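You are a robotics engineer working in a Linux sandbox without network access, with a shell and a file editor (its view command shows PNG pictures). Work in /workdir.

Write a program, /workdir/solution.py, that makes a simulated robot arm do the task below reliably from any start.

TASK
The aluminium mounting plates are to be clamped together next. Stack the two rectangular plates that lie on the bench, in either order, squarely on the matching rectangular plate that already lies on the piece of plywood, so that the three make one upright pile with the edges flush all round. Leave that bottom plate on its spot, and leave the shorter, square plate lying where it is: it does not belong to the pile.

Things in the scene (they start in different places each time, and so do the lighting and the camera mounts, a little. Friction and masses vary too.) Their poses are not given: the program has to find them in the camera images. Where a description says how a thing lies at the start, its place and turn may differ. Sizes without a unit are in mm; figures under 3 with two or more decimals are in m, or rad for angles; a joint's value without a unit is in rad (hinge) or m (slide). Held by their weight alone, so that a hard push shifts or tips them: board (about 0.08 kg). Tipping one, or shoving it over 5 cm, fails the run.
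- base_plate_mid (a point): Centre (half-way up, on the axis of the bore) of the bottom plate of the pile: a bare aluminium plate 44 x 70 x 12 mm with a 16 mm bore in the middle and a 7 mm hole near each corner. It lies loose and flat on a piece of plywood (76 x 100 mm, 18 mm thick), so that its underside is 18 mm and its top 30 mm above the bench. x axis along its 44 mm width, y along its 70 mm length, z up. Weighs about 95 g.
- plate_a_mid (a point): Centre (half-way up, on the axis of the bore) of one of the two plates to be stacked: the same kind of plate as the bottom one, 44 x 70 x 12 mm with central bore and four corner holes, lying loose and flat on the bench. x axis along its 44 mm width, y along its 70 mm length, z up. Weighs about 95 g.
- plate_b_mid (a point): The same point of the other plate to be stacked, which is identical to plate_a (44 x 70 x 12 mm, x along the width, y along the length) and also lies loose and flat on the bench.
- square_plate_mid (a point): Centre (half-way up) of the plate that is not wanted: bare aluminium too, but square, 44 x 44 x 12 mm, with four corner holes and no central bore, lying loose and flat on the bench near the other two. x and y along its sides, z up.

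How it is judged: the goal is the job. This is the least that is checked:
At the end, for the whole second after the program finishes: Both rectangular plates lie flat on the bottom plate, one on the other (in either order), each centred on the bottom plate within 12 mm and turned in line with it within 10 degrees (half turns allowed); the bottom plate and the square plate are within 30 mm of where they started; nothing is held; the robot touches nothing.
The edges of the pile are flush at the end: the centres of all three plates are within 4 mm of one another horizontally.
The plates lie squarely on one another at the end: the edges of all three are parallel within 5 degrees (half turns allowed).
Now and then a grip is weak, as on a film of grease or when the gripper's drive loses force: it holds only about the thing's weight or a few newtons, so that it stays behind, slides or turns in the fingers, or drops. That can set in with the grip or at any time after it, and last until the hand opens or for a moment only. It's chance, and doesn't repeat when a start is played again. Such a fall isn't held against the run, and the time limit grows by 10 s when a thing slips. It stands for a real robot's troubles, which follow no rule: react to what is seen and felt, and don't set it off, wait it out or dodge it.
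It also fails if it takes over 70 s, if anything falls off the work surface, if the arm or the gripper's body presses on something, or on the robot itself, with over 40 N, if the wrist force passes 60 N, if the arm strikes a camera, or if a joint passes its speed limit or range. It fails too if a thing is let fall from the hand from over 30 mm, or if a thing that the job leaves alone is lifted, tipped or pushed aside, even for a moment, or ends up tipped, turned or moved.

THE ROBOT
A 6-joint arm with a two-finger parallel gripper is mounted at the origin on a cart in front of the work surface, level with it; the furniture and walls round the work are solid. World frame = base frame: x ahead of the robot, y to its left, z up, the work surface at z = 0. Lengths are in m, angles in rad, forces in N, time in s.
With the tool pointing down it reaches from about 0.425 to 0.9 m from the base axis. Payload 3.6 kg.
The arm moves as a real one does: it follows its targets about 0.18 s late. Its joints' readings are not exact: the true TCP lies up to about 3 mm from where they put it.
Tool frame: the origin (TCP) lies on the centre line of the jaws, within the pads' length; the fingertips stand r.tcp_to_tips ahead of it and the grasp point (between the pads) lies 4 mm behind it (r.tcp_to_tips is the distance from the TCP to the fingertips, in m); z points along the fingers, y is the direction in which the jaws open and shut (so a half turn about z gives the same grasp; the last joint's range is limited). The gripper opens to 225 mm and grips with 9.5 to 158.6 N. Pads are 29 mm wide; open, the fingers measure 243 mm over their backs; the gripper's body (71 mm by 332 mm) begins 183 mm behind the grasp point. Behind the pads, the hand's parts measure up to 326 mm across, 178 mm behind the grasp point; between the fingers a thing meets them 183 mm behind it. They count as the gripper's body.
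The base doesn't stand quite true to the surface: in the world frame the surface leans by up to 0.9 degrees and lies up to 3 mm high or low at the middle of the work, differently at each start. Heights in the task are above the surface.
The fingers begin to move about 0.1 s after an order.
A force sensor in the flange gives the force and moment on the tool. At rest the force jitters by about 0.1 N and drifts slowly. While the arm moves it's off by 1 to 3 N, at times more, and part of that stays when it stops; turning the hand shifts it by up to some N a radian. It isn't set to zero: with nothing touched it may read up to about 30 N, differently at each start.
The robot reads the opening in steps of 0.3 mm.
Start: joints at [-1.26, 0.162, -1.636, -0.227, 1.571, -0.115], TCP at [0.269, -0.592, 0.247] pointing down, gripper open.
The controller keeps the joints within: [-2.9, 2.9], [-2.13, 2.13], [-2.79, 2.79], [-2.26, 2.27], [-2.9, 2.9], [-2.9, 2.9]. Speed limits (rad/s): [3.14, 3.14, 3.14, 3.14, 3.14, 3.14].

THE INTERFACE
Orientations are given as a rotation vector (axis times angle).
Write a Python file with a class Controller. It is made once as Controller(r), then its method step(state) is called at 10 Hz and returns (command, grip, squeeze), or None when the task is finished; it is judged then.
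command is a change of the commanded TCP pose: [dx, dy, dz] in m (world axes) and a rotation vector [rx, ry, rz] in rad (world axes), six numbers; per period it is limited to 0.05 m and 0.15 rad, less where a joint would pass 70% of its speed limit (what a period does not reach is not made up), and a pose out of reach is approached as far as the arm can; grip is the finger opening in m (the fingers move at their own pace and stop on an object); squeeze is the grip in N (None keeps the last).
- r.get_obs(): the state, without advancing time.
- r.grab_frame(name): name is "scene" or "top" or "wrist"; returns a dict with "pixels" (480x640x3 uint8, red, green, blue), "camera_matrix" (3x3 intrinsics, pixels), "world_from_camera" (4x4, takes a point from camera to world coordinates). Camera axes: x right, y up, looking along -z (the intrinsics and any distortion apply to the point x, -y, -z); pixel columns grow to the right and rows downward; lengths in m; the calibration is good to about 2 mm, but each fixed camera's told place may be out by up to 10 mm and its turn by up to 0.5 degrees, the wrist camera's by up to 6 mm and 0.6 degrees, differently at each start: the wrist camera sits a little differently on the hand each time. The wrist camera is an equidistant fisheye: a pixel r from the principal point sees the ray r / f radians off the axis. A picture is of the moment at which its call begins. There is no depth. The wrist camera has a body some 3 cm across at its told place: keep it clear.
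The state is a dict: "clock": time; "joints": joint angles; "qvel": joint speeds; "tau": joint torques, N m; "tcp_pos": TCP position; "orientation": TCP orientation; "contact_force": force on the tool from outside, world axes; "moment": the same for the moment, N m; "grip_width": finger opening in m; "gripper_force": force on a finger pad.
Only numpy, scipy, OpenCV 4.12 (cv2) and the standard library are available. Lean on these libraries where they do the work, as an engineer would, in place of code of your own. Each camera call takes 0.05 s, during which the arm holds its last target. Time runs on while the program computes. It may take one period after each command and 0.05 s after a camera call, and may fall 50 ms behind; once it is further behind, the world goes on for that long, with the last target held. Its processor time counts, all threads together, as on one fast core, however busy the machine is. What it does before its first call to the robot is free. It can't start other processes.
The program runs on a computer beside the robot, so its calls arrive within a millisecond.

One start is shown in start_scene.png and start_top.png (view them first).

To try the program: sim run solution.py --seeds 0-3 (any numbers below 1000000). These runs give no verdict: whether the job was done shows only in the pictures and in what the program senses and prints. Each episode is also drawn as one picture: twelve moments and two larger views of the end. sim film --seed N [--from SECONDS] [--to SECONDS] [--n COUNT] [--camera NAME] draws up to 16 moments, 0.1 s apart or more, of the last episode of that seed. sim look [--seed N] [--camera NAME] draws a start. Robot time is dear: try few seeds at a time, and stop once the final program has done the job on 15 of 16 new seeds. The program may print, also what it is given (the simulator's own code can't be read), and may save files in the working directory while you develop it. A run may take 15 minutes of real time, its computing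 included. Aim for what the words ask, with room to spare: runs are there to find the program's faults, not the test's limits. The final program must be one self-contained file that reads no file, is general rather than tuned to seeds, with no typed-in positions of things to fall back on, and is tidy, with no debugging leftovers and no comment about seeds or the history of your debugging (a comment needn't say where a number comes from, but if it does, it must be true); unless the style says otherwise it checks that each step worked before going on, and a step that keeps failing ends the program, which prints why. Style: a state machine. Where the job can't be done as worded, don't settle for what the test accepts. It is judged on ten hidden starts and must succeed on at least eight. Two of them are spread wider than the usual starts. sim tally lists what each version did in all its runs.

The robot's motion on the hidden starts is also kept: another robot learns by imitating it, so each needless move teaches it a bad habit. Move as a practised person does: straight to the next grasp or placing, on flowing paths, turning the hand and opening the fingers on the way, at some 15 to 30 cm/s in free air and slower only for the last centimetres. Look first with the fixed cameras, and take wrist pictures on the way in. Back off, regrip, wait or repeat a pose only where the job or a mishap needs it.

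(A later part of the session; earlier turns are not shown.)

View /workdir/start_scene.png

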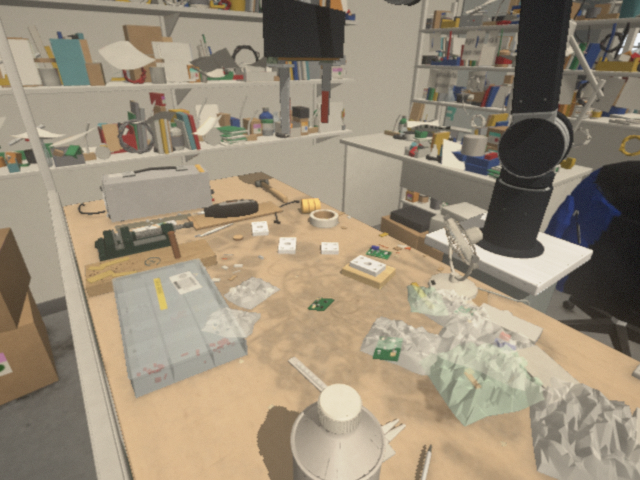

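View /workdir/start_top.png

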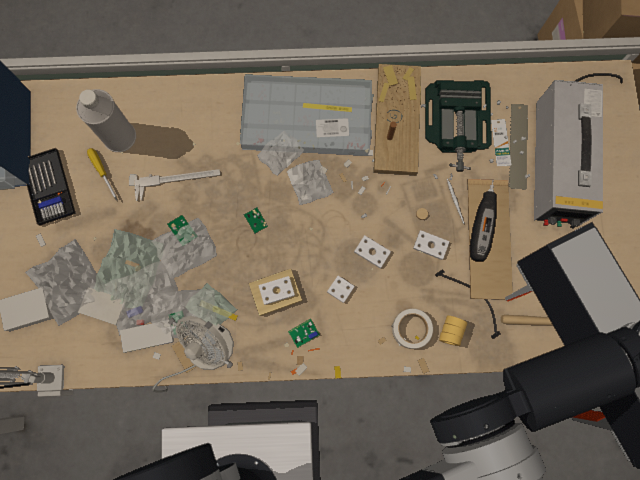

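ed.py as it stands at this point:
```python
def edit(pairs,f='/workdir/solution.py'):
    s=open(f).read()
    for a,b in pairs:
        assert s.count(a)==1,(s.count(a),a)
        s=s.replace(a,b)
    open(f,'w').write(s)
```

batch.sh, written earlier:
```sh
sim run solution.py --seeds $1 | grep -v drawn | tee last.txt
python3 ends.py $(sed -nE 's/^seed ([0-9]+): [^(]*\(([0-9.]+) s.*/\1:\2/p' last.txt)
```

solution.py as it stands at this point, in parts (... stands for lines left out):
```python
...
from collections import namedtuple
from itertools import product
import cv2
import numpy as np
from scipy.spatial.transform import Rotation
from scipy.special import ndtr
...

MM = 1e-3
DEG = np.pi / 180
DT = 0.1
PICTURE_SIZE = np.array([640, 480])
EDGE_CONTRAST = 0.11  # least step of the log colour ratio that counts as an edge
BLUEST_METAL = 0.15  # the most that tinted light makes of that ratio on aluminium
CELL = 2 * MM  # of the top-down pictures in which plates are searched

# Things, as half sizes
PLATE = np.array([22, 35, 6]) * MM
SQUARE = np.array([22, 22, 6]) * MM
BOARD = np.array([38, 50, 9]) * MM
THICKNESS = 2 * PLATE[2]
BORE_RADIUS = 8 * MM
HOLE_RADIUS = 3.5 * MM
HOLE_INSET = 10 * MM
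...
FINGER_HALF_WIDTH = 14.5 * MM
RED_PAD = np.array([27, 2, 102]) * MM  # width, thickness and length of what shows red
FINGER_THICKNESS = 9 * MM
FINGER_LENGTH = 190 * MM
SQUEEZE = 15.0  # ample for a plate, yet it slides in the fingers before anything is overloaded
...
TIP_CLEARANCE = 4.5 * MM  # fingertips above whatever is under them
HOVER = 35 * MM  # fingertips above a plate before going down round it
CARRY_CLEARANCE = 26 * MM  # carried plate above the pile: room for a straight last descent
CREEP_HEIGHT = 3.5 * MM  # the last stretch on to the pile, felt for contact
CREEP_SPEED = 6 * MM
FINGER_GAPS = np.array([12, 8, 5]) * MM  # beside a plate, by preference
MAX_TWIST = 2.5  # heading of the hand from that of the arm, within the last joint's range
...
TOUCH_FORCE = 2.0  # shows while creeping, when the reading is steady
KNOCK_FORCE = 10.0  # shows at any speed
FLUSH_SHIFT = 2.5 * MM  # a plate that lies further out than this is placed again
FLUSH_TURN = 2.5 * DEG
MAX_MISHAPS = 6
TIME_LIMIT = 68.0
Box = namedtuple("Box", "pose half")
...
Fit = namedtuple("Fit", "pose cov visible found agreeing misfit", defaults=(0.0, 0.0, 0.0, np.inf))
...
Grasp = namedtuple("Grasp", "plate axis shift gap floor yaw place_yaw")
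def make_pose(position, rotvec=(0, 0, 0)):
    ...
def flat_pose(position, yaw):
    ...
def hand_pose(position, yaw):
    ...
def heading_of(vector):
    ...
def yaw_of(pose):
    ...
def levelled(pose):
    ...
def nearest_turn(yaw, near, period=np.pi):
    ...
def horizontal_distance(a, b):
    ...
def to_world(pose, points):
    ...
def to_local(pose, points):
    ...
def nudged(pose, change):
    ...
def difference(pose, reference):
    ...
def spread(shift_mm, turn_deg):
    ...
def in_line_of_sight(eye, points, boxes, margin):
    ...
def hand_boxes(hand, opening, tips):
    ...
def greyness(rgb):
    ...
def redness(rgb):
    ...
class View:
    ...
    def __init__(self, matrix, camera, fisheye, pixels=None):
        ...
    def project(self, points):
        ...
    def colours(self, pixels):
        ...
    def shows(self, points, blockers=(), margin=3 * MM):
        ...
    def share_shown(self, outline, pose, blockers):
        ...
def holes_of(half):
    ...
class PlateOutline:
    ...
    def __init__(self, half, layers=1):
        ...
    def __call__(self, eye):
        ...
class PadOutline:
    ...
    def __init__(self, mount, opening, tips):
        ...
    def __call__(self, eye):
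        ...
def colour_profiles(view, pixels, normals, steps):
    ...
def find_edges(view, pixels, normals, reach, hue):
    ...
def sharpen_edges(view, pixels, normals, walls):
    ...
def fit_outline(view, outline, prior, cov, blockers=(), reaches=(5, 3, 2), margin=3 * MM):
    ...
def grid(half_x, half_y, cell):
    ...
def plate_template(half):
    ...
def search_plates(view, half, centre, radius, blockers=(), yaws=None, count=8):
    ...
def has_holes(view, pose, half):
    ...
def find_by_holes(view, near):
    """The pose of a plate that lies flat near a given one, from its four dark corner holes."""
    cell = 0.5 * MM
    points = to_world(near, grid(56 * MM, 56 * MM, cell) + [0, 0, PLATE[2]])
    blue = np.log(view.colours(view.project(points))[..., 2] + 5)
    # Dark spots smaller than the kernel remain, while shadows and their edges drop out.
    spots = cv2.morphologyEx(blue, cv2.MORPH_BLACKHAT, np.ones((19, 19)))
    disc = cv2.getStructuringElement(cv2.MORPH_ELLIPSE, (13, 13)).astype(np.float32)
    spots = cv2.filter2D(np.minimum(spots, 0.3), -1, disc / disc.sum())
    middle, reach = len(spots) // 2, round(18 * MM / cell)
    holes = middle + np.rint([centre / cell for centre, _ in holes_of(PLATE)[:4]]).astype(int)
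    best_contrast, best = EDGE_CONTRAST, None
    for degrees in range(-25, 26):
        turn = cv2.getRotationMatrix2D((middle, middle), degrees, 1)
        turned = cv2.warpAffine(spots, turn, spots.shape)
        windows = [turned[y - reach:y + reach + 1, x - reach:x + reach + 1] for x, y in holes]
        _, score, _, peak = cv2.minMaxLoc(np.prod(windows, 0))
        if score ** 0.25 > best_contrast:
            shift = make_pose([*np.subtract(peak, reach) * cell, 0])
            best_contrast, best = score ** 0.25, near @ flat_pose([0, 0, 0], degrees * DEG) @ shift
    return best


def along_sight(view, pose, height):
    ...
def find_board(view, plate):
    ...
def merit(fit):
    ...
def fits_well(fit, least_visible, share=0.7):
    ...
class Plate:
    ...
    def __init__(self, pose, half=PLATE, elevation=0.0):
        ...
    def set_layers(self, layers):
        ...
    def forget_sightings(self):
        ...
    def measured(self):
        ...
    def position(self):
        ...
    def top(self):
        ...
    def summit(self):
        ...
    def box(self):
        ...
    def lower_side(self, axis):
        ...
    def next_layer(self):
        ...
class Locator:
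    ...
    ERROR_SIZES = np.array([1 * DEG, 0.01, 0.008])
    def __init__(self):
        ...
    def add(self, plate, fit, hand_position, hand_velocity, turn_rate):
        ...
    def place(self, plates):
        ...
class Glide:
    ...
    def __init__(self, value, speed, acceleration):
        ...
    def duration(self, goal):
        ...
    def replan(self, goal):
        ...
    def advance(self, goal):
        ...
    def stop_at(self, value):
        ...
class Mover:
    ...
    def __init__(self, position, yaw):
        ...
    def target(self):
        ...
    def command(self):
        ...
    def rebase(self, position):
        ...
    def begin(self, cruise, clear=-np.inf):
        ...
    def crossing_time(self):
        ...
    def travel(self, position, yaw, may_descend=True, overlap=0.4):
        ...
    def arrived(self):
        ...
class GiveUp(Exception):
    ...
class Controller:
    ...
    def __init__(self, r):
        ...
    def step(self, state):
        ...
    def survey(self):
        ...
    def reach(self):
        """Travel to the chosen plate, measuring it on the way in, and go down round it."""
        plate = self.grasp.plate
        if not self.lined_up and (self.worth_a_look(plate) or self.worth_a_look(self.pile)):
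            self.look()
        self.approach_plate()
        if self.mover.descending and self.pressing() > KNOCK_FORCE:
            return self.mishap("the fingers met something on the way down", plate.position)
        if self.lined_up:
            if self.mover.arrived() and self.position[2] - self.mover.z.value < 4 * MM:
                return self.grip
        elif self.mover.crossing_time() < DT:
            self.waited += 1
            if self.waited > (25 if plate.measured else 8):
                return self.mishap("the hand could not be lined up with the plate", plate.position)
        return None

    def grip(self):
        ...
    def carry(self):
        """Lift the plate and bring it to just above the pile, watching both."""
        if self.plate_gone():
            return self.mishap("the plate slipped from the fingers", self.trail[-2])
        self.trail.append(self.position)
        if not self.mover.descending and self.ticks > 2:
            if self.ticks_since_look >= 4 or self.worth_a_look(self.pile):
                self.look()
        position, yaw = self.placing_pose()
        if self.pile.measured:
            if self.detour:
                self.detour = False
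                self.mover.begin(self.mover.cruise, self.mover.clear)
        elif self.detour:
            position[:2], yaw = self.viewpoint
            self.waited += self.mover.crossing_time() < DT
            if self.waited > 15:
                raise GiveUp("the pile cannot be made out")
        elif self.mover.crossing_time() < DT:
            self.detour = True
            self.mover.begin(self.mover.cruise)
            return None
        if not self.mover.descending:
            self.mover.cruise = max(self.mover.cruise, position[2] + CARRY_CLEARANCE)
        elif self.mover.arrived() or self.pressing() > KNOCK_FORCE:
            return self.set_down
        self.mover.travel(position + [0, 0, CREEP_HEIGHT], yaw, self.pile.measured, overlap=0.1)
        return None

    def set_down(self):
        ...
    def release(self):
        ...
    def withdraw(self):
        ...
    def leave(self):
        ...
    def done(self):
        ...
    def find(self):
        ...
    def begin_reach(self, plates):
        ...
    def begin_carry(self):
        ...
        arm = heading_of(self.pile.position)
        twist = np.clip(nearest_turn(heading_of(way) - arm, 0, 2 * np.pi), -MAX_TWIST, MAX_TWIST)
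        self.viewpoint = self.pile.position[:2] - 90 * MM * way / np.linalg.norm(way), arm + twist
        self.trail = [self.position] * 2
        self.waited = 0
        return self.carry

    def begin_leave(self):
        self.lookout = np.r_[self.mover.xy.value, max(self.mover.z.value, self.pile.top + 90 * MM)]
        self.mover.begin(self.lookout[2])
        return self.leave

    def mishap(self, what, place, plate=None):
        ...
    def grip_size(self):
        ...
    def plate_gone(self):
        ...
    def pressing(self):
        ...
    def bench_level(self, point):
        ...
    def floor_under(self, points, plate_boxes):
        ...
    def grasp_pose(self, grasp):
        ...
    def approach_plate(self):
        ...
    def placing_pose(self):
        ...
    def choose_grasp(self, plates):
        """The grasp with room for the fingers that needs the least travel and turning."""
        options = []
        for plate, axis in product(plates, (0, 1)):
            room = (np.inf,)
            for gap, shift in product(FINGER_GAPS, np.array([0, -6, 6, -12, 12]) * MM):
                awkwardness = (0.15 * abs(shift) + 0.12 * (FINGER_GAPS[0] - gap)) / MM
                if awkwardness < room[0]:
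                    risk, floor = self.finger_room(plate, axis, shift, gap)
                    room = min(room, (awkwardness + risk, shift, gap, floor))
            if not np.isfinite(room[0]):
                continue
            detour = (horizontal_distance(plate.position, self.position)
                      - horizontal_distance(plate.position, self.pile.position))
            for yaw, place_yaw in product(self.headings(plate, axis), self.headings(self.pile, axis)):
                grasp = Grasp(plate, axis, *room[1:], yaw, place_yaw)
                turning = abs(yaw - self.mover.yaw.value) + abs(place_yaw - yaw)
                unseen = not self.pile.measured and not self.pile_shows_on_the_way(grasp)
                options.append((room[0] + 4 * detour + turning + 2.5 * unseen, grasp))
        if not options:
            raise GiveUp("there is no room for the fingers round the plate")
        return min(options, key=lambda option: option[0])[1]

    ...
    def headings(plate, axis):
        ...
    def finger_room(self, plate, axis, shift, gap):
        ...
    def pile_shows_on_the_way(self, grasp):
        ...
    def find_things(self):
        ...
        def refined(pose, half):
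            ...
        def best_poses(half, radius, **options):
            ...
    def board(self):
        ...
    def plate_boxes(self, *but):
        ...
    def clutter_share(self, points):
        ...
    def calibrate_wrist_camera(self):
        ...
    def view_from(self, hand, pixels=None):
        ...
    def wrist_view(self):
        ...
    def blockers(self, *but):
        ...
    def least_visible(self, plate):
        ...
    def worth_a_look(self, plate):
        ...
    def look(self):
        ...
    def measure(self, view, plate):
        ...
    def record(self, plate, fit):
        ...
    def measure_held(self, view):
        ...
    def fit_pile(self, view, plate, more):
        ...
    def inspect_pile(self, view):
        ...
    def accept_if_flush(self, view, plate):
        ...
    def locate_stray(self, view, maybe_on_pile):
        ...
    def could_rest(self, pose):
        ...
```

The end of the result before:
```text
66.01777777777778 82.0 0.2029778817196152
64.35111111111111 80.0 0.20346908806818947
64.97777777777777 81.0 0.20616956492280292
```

```bash
cd /workdir && bash batch.sh 6005-6008
```

View /workdir/pics/a.png

```text
seed 6005: ran (14.82 s, 0.33 s of it while the program computed)
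  peaks (forces smoothed over 0.04 s; joint_speed as a share of its limit): {'wrist_N': 6.43, 'joint_speed': 0.44}
  printed:
    Both plates lie flush on the bottom plate.
seed 6006: ran (15.3 s, 0.3 s of it while the program computed)
  peaks (forces smoothed over 0.04 s; joint_speed as a share of its limit): {'wrist_N': 10.56, 'joint_speed': 0.31}
  printed:
    Both plates lie flush on the bottom plate.
seed 6007: ran (17.5 s, 0.35 s of it while the program computed)
  peaks (forces smoothed over 0.04 s; joint_speed as a share of its limit): {'wrist_N': 6.01, 'joint_speed': 0.32}
  printed:
    10.4 s: the plate slipped from the fingers
    Both plates lie flush on the bottom plate.
seed 6008: ran (14.46 s, 0.31 s of it while the program computed)
  peaks (forces smoothed over 0.04 s; joint_speed as a share of its limit): {'wrist_N': 7.19, 'joint_speed': 0.3}
  printed:
    Both plates lie flush on the bottom plate.
4 run
```

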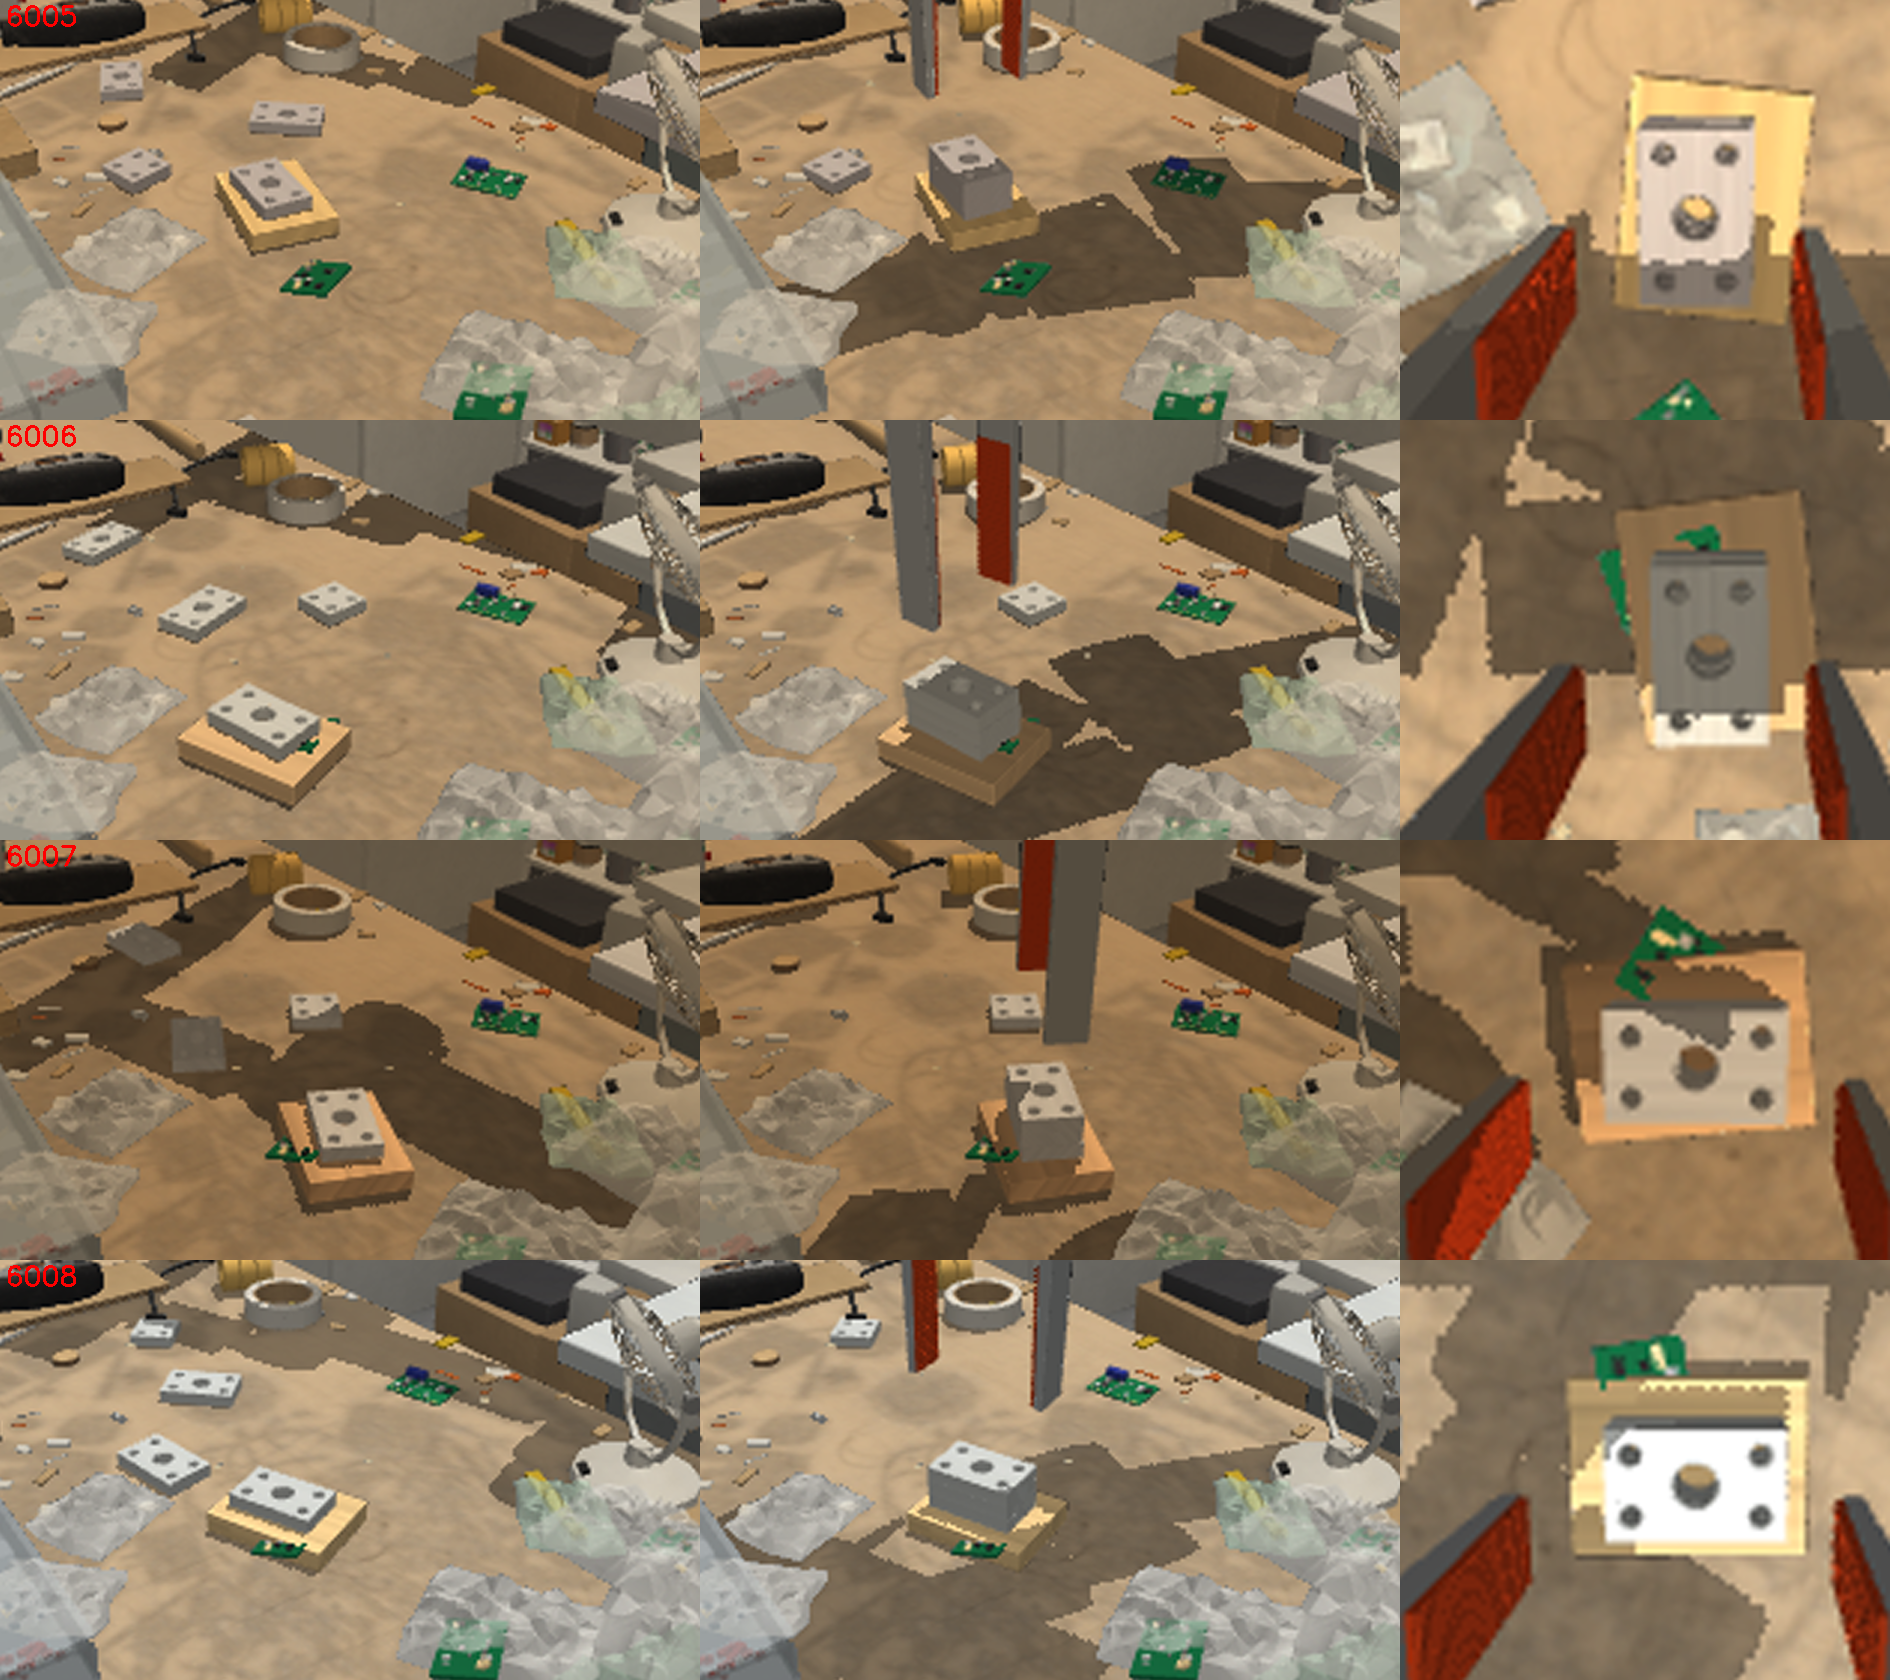

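```bash
cd /workdir && bash batch.sh 6009-6012
```

View /workdir/pics/a.png

```text
seed 6009: ran (15.07 s, 0.33 s of it while the program computed)
  peaks (forces smoothed over 0.04 s; joint_speed as a share of its limit): {'wrist_N': 9.06, 'joint_speed': 0.26}
  printed:
    Both plates lie flush on the bottom plate.
seed 6010: ran (19.42 s, 0.33 s of it while the program computed)
  peaks (forces smoothed over 0.04 s; joint_speed as a share of its limit): {'wrist_N': 8.58, 'joint_speed': 0.48}
  printed:
    Both plates lie flush on the bottom plate.
seed 6011: ran (16.12 s, 0.33 s of it while the program computed)
  peaks (forces smoothed over 0.04 s; joint_speed as a share of its limit): {'wrist_N': 8.63, 'joint_speed': 0.32}
  printed:
    Both plates lie flush on the bottom plate.
seed 6012: ran (16.44 s, 0.29 s of it while the program computed)
  peaks (forces smoothed over 0.04 s; joint_speed as a share of its limit): {'wrist_N': 7.69, 'joint_speed': 0.3}
  printed:
    Both plates lie flush on the bottom plate.
4 run
```

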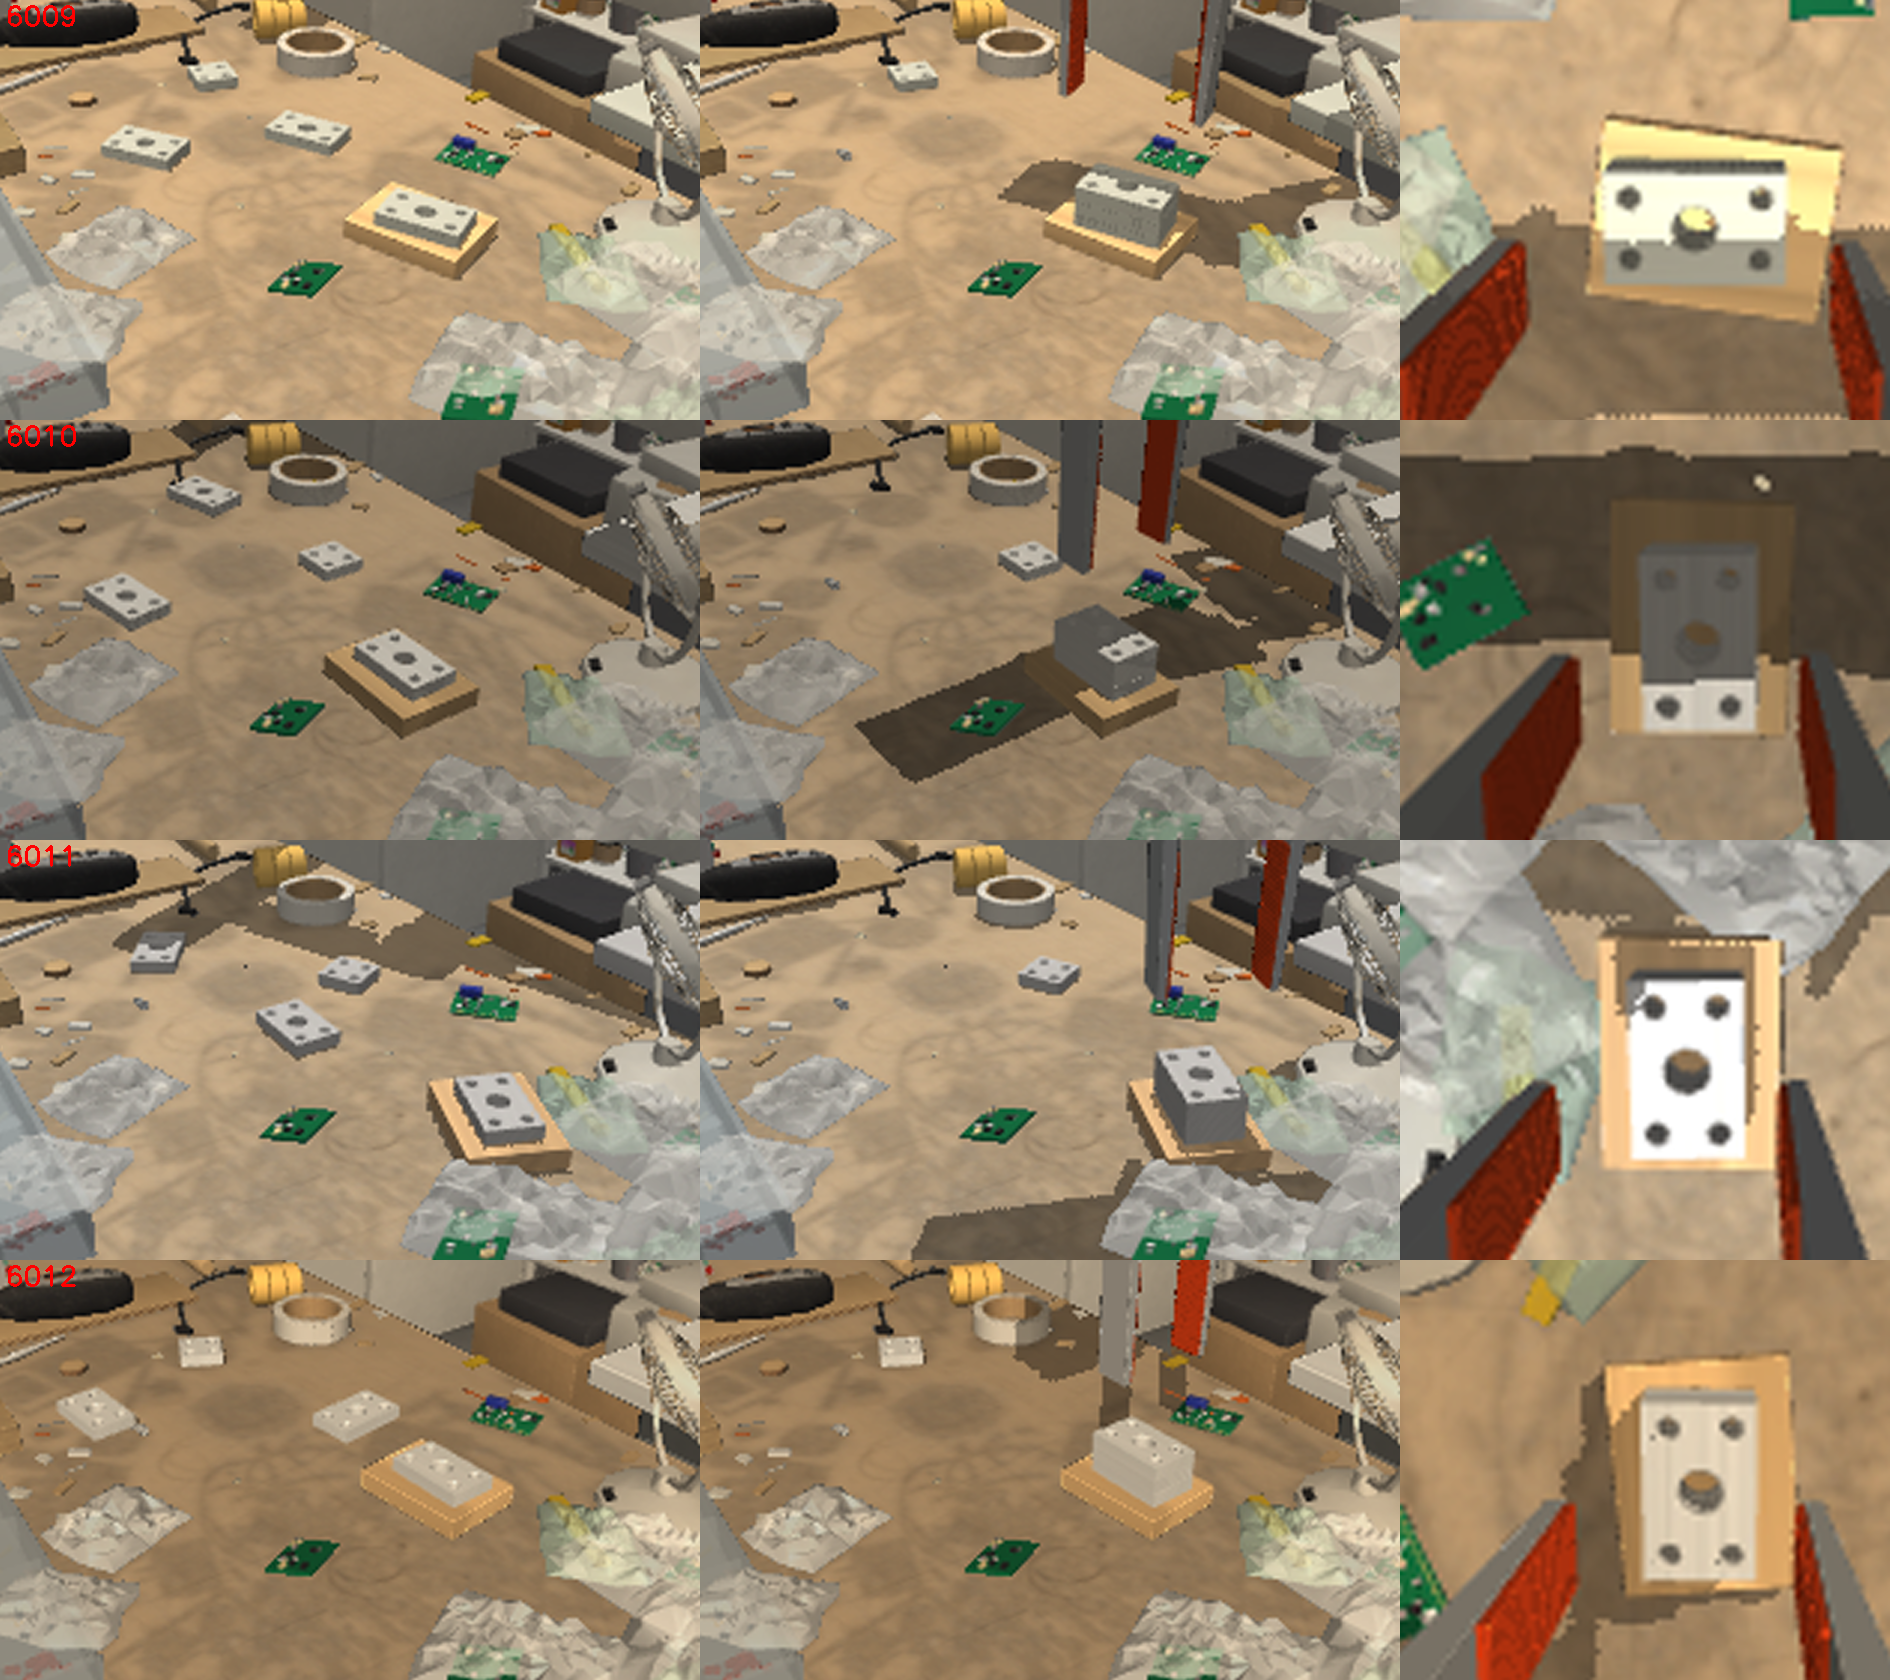

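```bash
cd /workdir && sim film --seed 6010 --n 16 --camera top; cp $(ls -t pics/part_*_6010.png | head -1) pics/b.png; bash batch.sh 6013-6016
```

View /workdir/pics/b.png

View /workdir/pics/a.png

```text
picture: /workdir/pics/part_99_6010.png
seed 6013: ran (14.99 s, 0.29 s of it while the program computed)
  peaks (forces smoothed over 0.04 s; joint_speed as a share of its limit): {'wrist_N': 9.11, 'joint_speed': 0.45}
  printed:
    Both plates lie flush on the bottom plate.
seed 6014: ran (16.29 s, 0.34 s of it while the program computed)
  peaks (forces smoothed over 0.04 s; joint_speed as a share of its limit): {'wrist_N': 11.42, 'joint_speed': 0.41}
  printed:
    Both plates lie flush on the bottom plate.
seed 6015: ran (15.99 s, 0.29 s of it while the program computed)
  peaks (forces smoothed over 0.04 s; joint_speed as a share of its limit): {'wrist_N': 8.77, 'joint_speed': 0.45}
  printed:
    Both plates lie flush on the bottom plate.
seed 6016: ran (14.85 s, 0.3 s of it while the program computed)
  peaks (forces smoothed over 0.04 s; joint_speed as a share of its limit): {'wrist_N': 3.74, 'joint_speed': 0.35}
  printed:
    Both plates lie flush on the bottom plate.
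4 run
```

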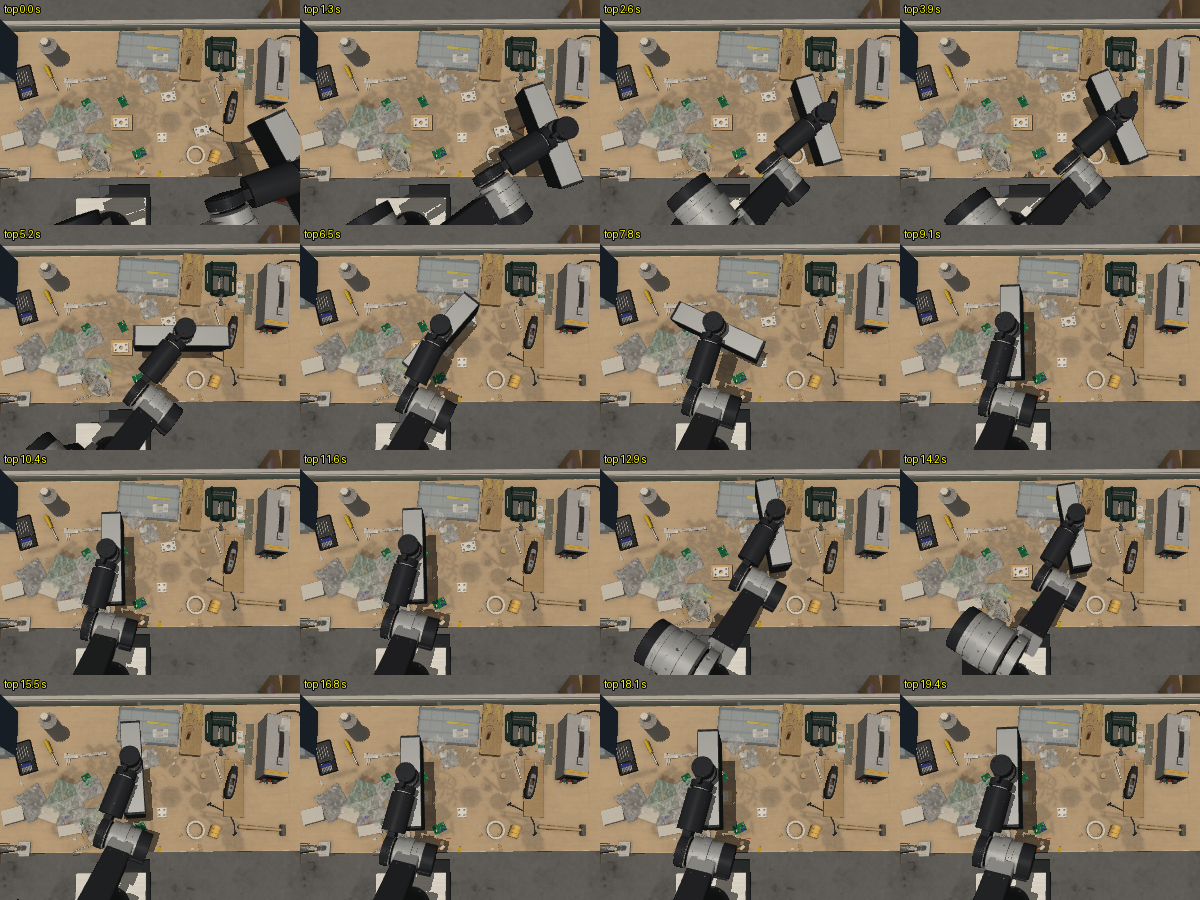

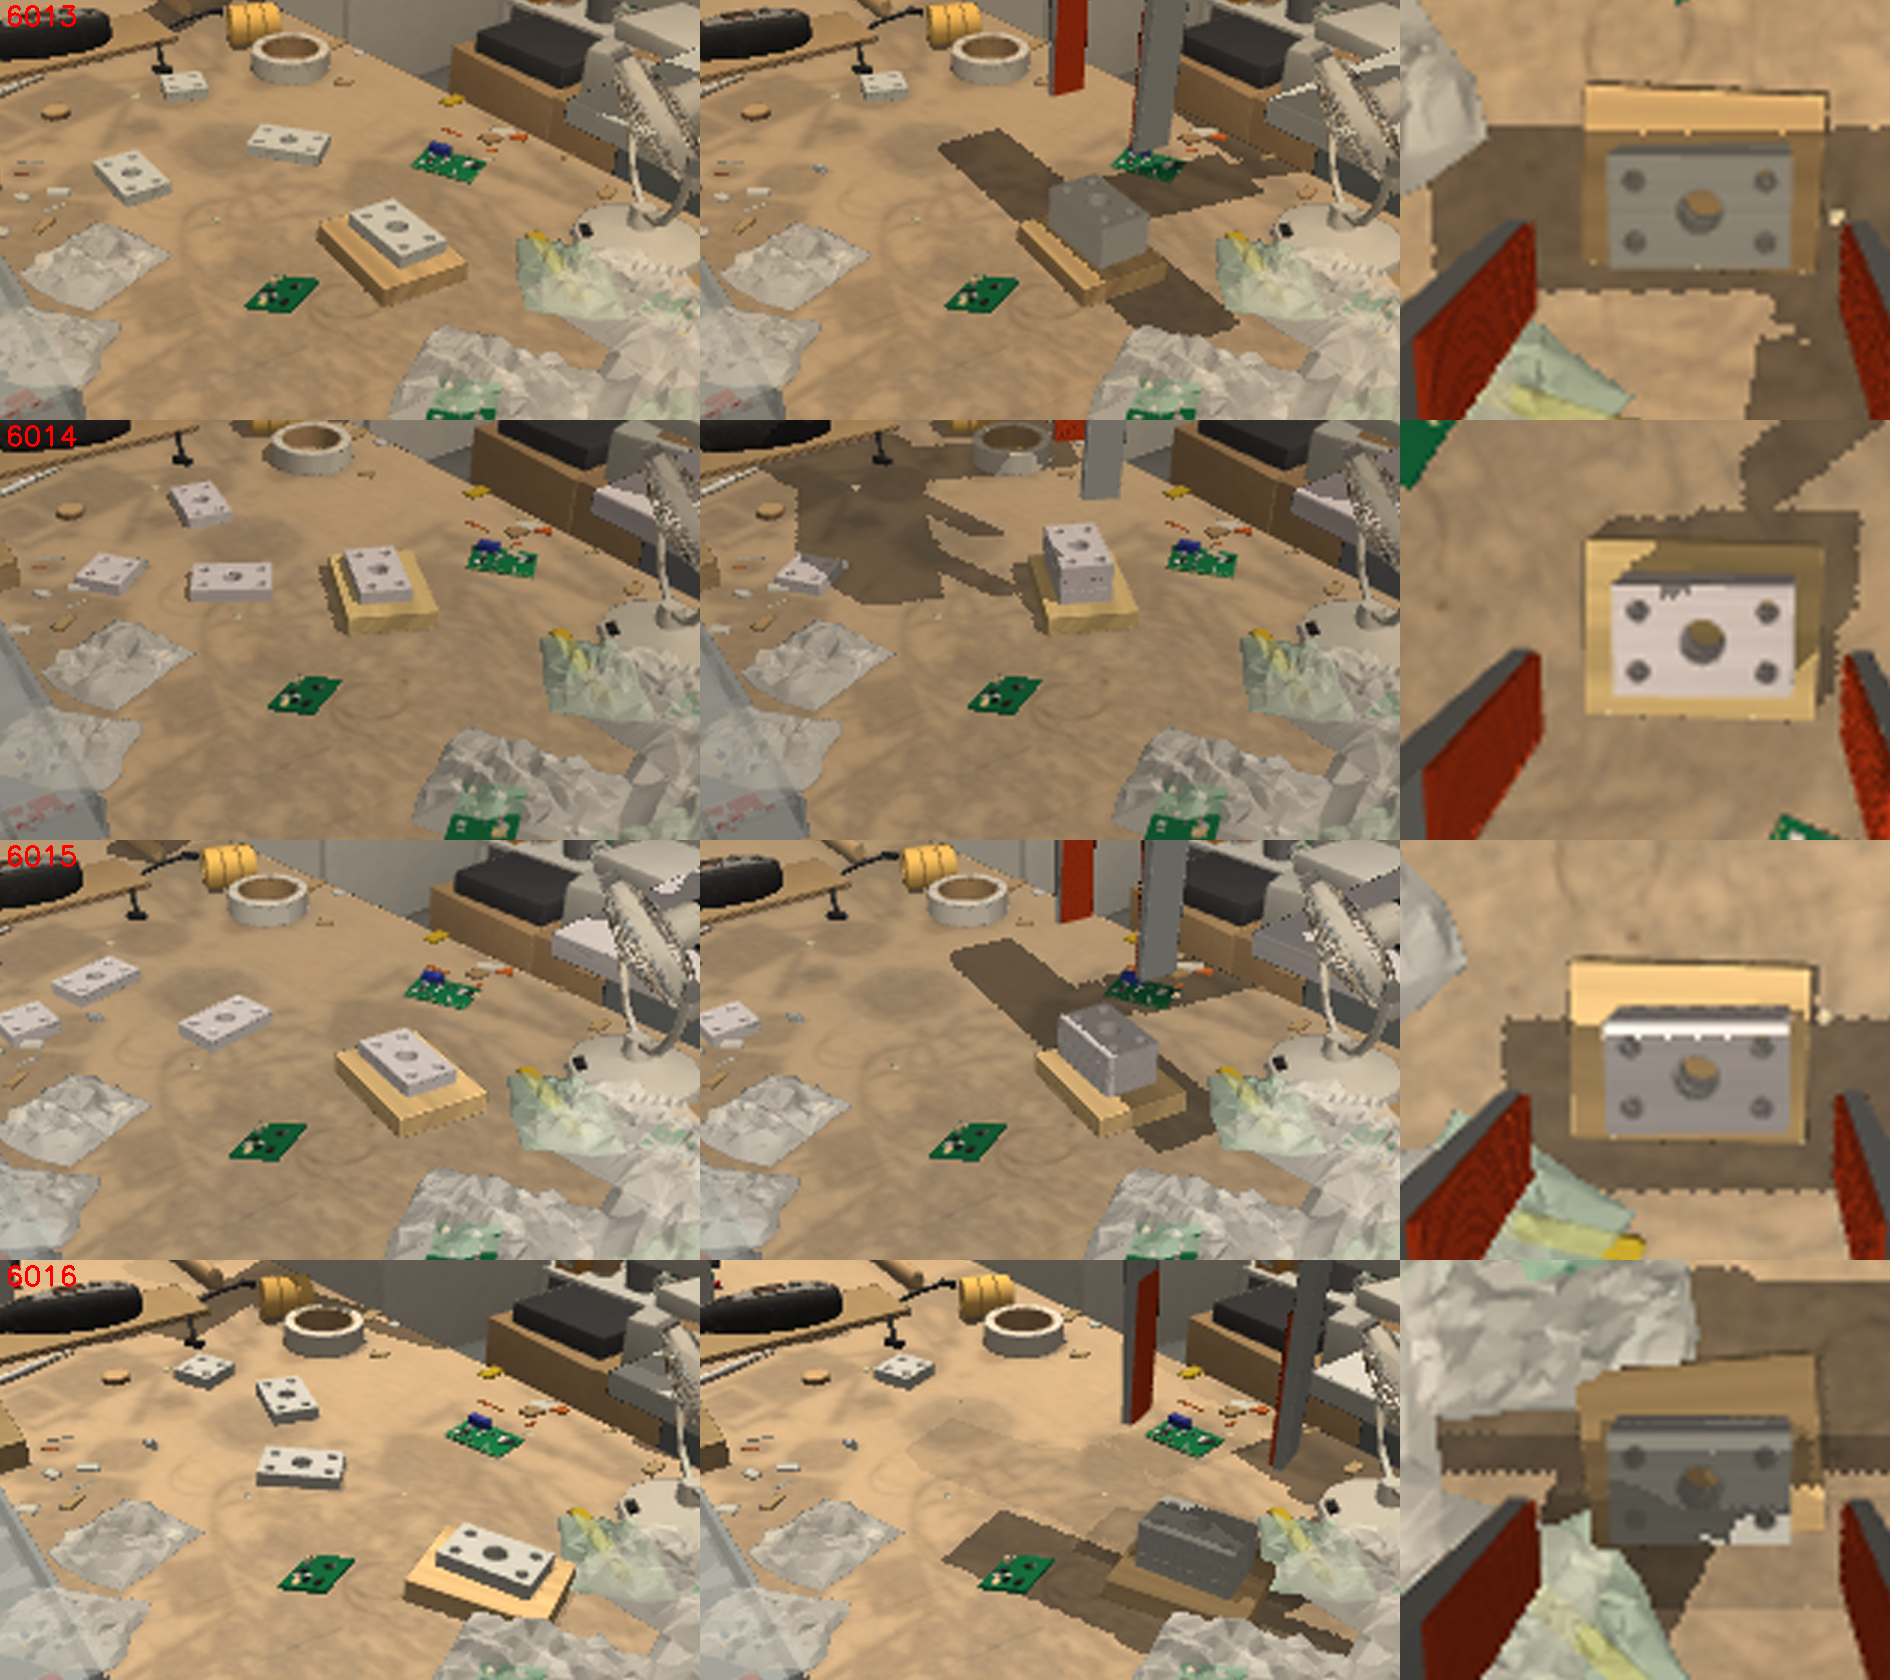

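```bash
cd /workdir && cp solution.py sol_16of16.py && python3 - <<'E'
from ed import edit
edit([('''        position, yaw = self.placing_pose()
        if self.pile.measured:
            if self.detour:
                self.detour = False
                self.mover.begin(self.mover.cruise, self.mover.clear)
        elif self.detour:
''','''        if self.detour and self.pile.measured:
            self.end_detour()
        position, yaw = self.placing_pose()
        if self.detour:
'''),
('''        elif self.mover.crossing_time() < DT:
            self.detour = True
''','''        elif not self.pile.measured and self.mover.crossing_time() < DT:
            self.detour = True
'''),
('''    def begin_leave(self):''','''    def end_detour(self):
        """Make for the pile, with the least turn from the hand's present heading."""
        self.detour = False
        headings = self.headings(self.pile, self.grasp.axis)
        nearest = min(headings, key=lambda heading: abs(heading - self.mover.yaw.value))
        self.grasp = self.grasp._replace(place_yaw=nearest)
        self.mover.begin(self.mover.cruise, self.mover.clear)

    def begin_leave(self):'''),
("turning + 2.5 * unseen","turning + 4 * unseen"),
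("best_contrast, best = EDGE_CONTRAST, None","best_contrast, best = HOLE_CONTRAST, None"),
('''CELL = 2 * MM''','''HOLE_CONTRAST = 0.07  # least drop of the log brightness in a plate's corner holes
CELL = 2 * MM'''),
],f='/workdir/solution.py')
E
python3 -m pyflakes solution.py; sed -n '/    def carry/,/    def set_down/p' solution.py; python3 t19.py | cut -c1-8,11-66 | diff - after2.txt; python3 scan.py | tail -1; (cat solution.py devtail.py) > dev.py; sim run dev.py --seeds 6010 | grep -v SLOW;  cut -c1-150 $(ls -t data/run_[0-9]*.txt | head -1) | sed -n '/CARRY/,/RELEASE/p' | grep -vE "held|sq|oth" | head -14
```

```text
    def carry(self):
        """Lift the plate and bring it to just above the pile, watching both."""
        if self.plate_gone():
            return self.mishap("the plate slipped from the fingers", self.trail[-2])
        self.trail.append(self.position)
        if not self.mover.descending and self.ticks > 2:
            if self.ticks_since_look >= 4 or self.worth_a_look(self.pile):
                self.look()
        if self.detour and self.pile.measured:
            self.end_detour()
        position, yaw = self.placing_pose()
        if self.detour:
            position[:2], yaw = self.viewpoint
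            self.waited += self.mover.crossing_time() < DT
            if self.waited > 15:
                raise GiveUp("the pile cannot be made out")
        elif not self.pile.measured and self.mover.crossing_time() < DT:
            self.detour = True
            self.mover.begin(self.mover.cruise)
            return None
        if not self.mover.descending:
            self.mover.cruise = max(self.mover.cruise, position[2] + CARRY_CLEARANCE)
        elif self.mover.arrived() or self.pressing() > KNOCK_FORCE:
            return self.set_down
        self.mover.travel(position + [0, 0, CREEP_HEIGHT], yaw, self.pile.measured, overlap=0.1)
        return None

    def set_down(self):
0.32536436220010123 shift (array([0., 6.]), array([237,   1])) gap (array([ 5.,  8., 12.]), array([  6,   1, 231])) turn [ 53.99  92.94 151.58 195.3 ] shows 1.0
seed 6010: ran (17.02 s, 0.27 s of it while the program computed)
  peaks (forces smoothed over 0.04 s; joint_speed as a share of its limit): {'wrist_N': 8.18, 'joint_speed': 0.31}
  printed:
    Both plates lie flush on the bottom plate.
    tag 270099
    0.00 GRASP [ 456.38 -431.55    6.02   -0.03    0.     15.16] axis 0 [ 0. 12.  0.] yaws [-65.6  -74.84  91.29]
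    2.92 GRIPPED err [ 0.2  -0.42  0.66] detour False press 1.4
    8.52 PLACED err [ 0.45 -0.04  0.04] -0.00 press 6.6 dz -0.6
    8.72 GRASP [ 618.79 -272.4     7.84    0.      0.      9.86] axis 0 [ 0. 12.  0.] yaws [91.66 99.86 91.68]
    9.22 FLUSH True [1.   1.   0.99 0.56] holes [-0.   0.5  0. ]
    11.77 GRIPPED err [ 0.12 -0.01  0.15] detour False press 2.3
    14.67 PLACED err [-0.04  0.07  0.02] -0.00 press 4.2 dz 0.7
    15.37 FLUSH True [1.   1.   0.97 0.4 ] holes [0. 0. 0.]
seed 6010 drawn, picture: /workdir/pics/film_67_6010.png
1 run
2.92 CARRY tcp [ 450.88 -426.72   12.49] w 43.8 f 15.0
2.92 GRIPPED err [ 0.2  -0.42  0.66] detour False press 1.4
4.92   meas pile [488.33 -48.44  25.34   0.06  -0.02   1.91] [0.62 0.62 0.62 0.27] -> [490.99 -47.8   25.34] [0. 0. 0.] d 247
5.27   meas pile [488.99 -47.7   24.76   0.04   0.01   1.92] [1.   1.   0.99 0.26] -> [491.15 -46.96  24.97] [0. 0. 0.] d 196
5.62   meas pile [489.61 -47.16  24.62   0.04   0.02   1.85] [1.   1.   1.   0.26] -> [491.24 -46.65  24.75] [0. 0. 0.] d 145
5.87   meas pile [489.97 -46.83  24.74   0.07   0.03   1.9 ] [1.   1.   1.   0.29] -> [491.22 -46.4   24.68] [0. 0. 0.] d 112
6.12   meas pile [490.24 -46.51  24.76  -0.03   0.1    1.91] [1.   1.   1.   0.38] -> [491.15 -46.17  24.65] [0. 0. 0.] d 82
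6.37   meas pile [490.5  -46.26  25.14  -0.08   0.11   1.85] [0.77 0.77 0.77 0.5 ] -> [491.07 -46.01  24.7 ] [0. 0. 0.] d 55
6.62   meas pile [490.72 -46.11  24.95  -0.08   0.05   1.87] [0.52 0.52 0.52 0.48] -> [491.05 -45.94  24.7 ] [0. 0. 0.] d 33
6.87   meas pile [490.8  -46.26  25.03  -0.06  -0.     1.68] [0.36 0.36 0.36 0.32] -> [491.   -46.06  24.75] [0. 0. 0.] d 16
7.52 SET_DOWN tcp [491.9  -46.48  59.92] w 43.8 f 15.0
8.52 RELEASE tcp [491.4  -46.28  43.58] w 43.8 f 15.0
11.77 CARRY tcp [ 619.33 -272.3    14.05] w 43.8 f 15.0
11.77 GRIPPED err [ 0.12 -0.01  0.15] detour False press 2.3
```

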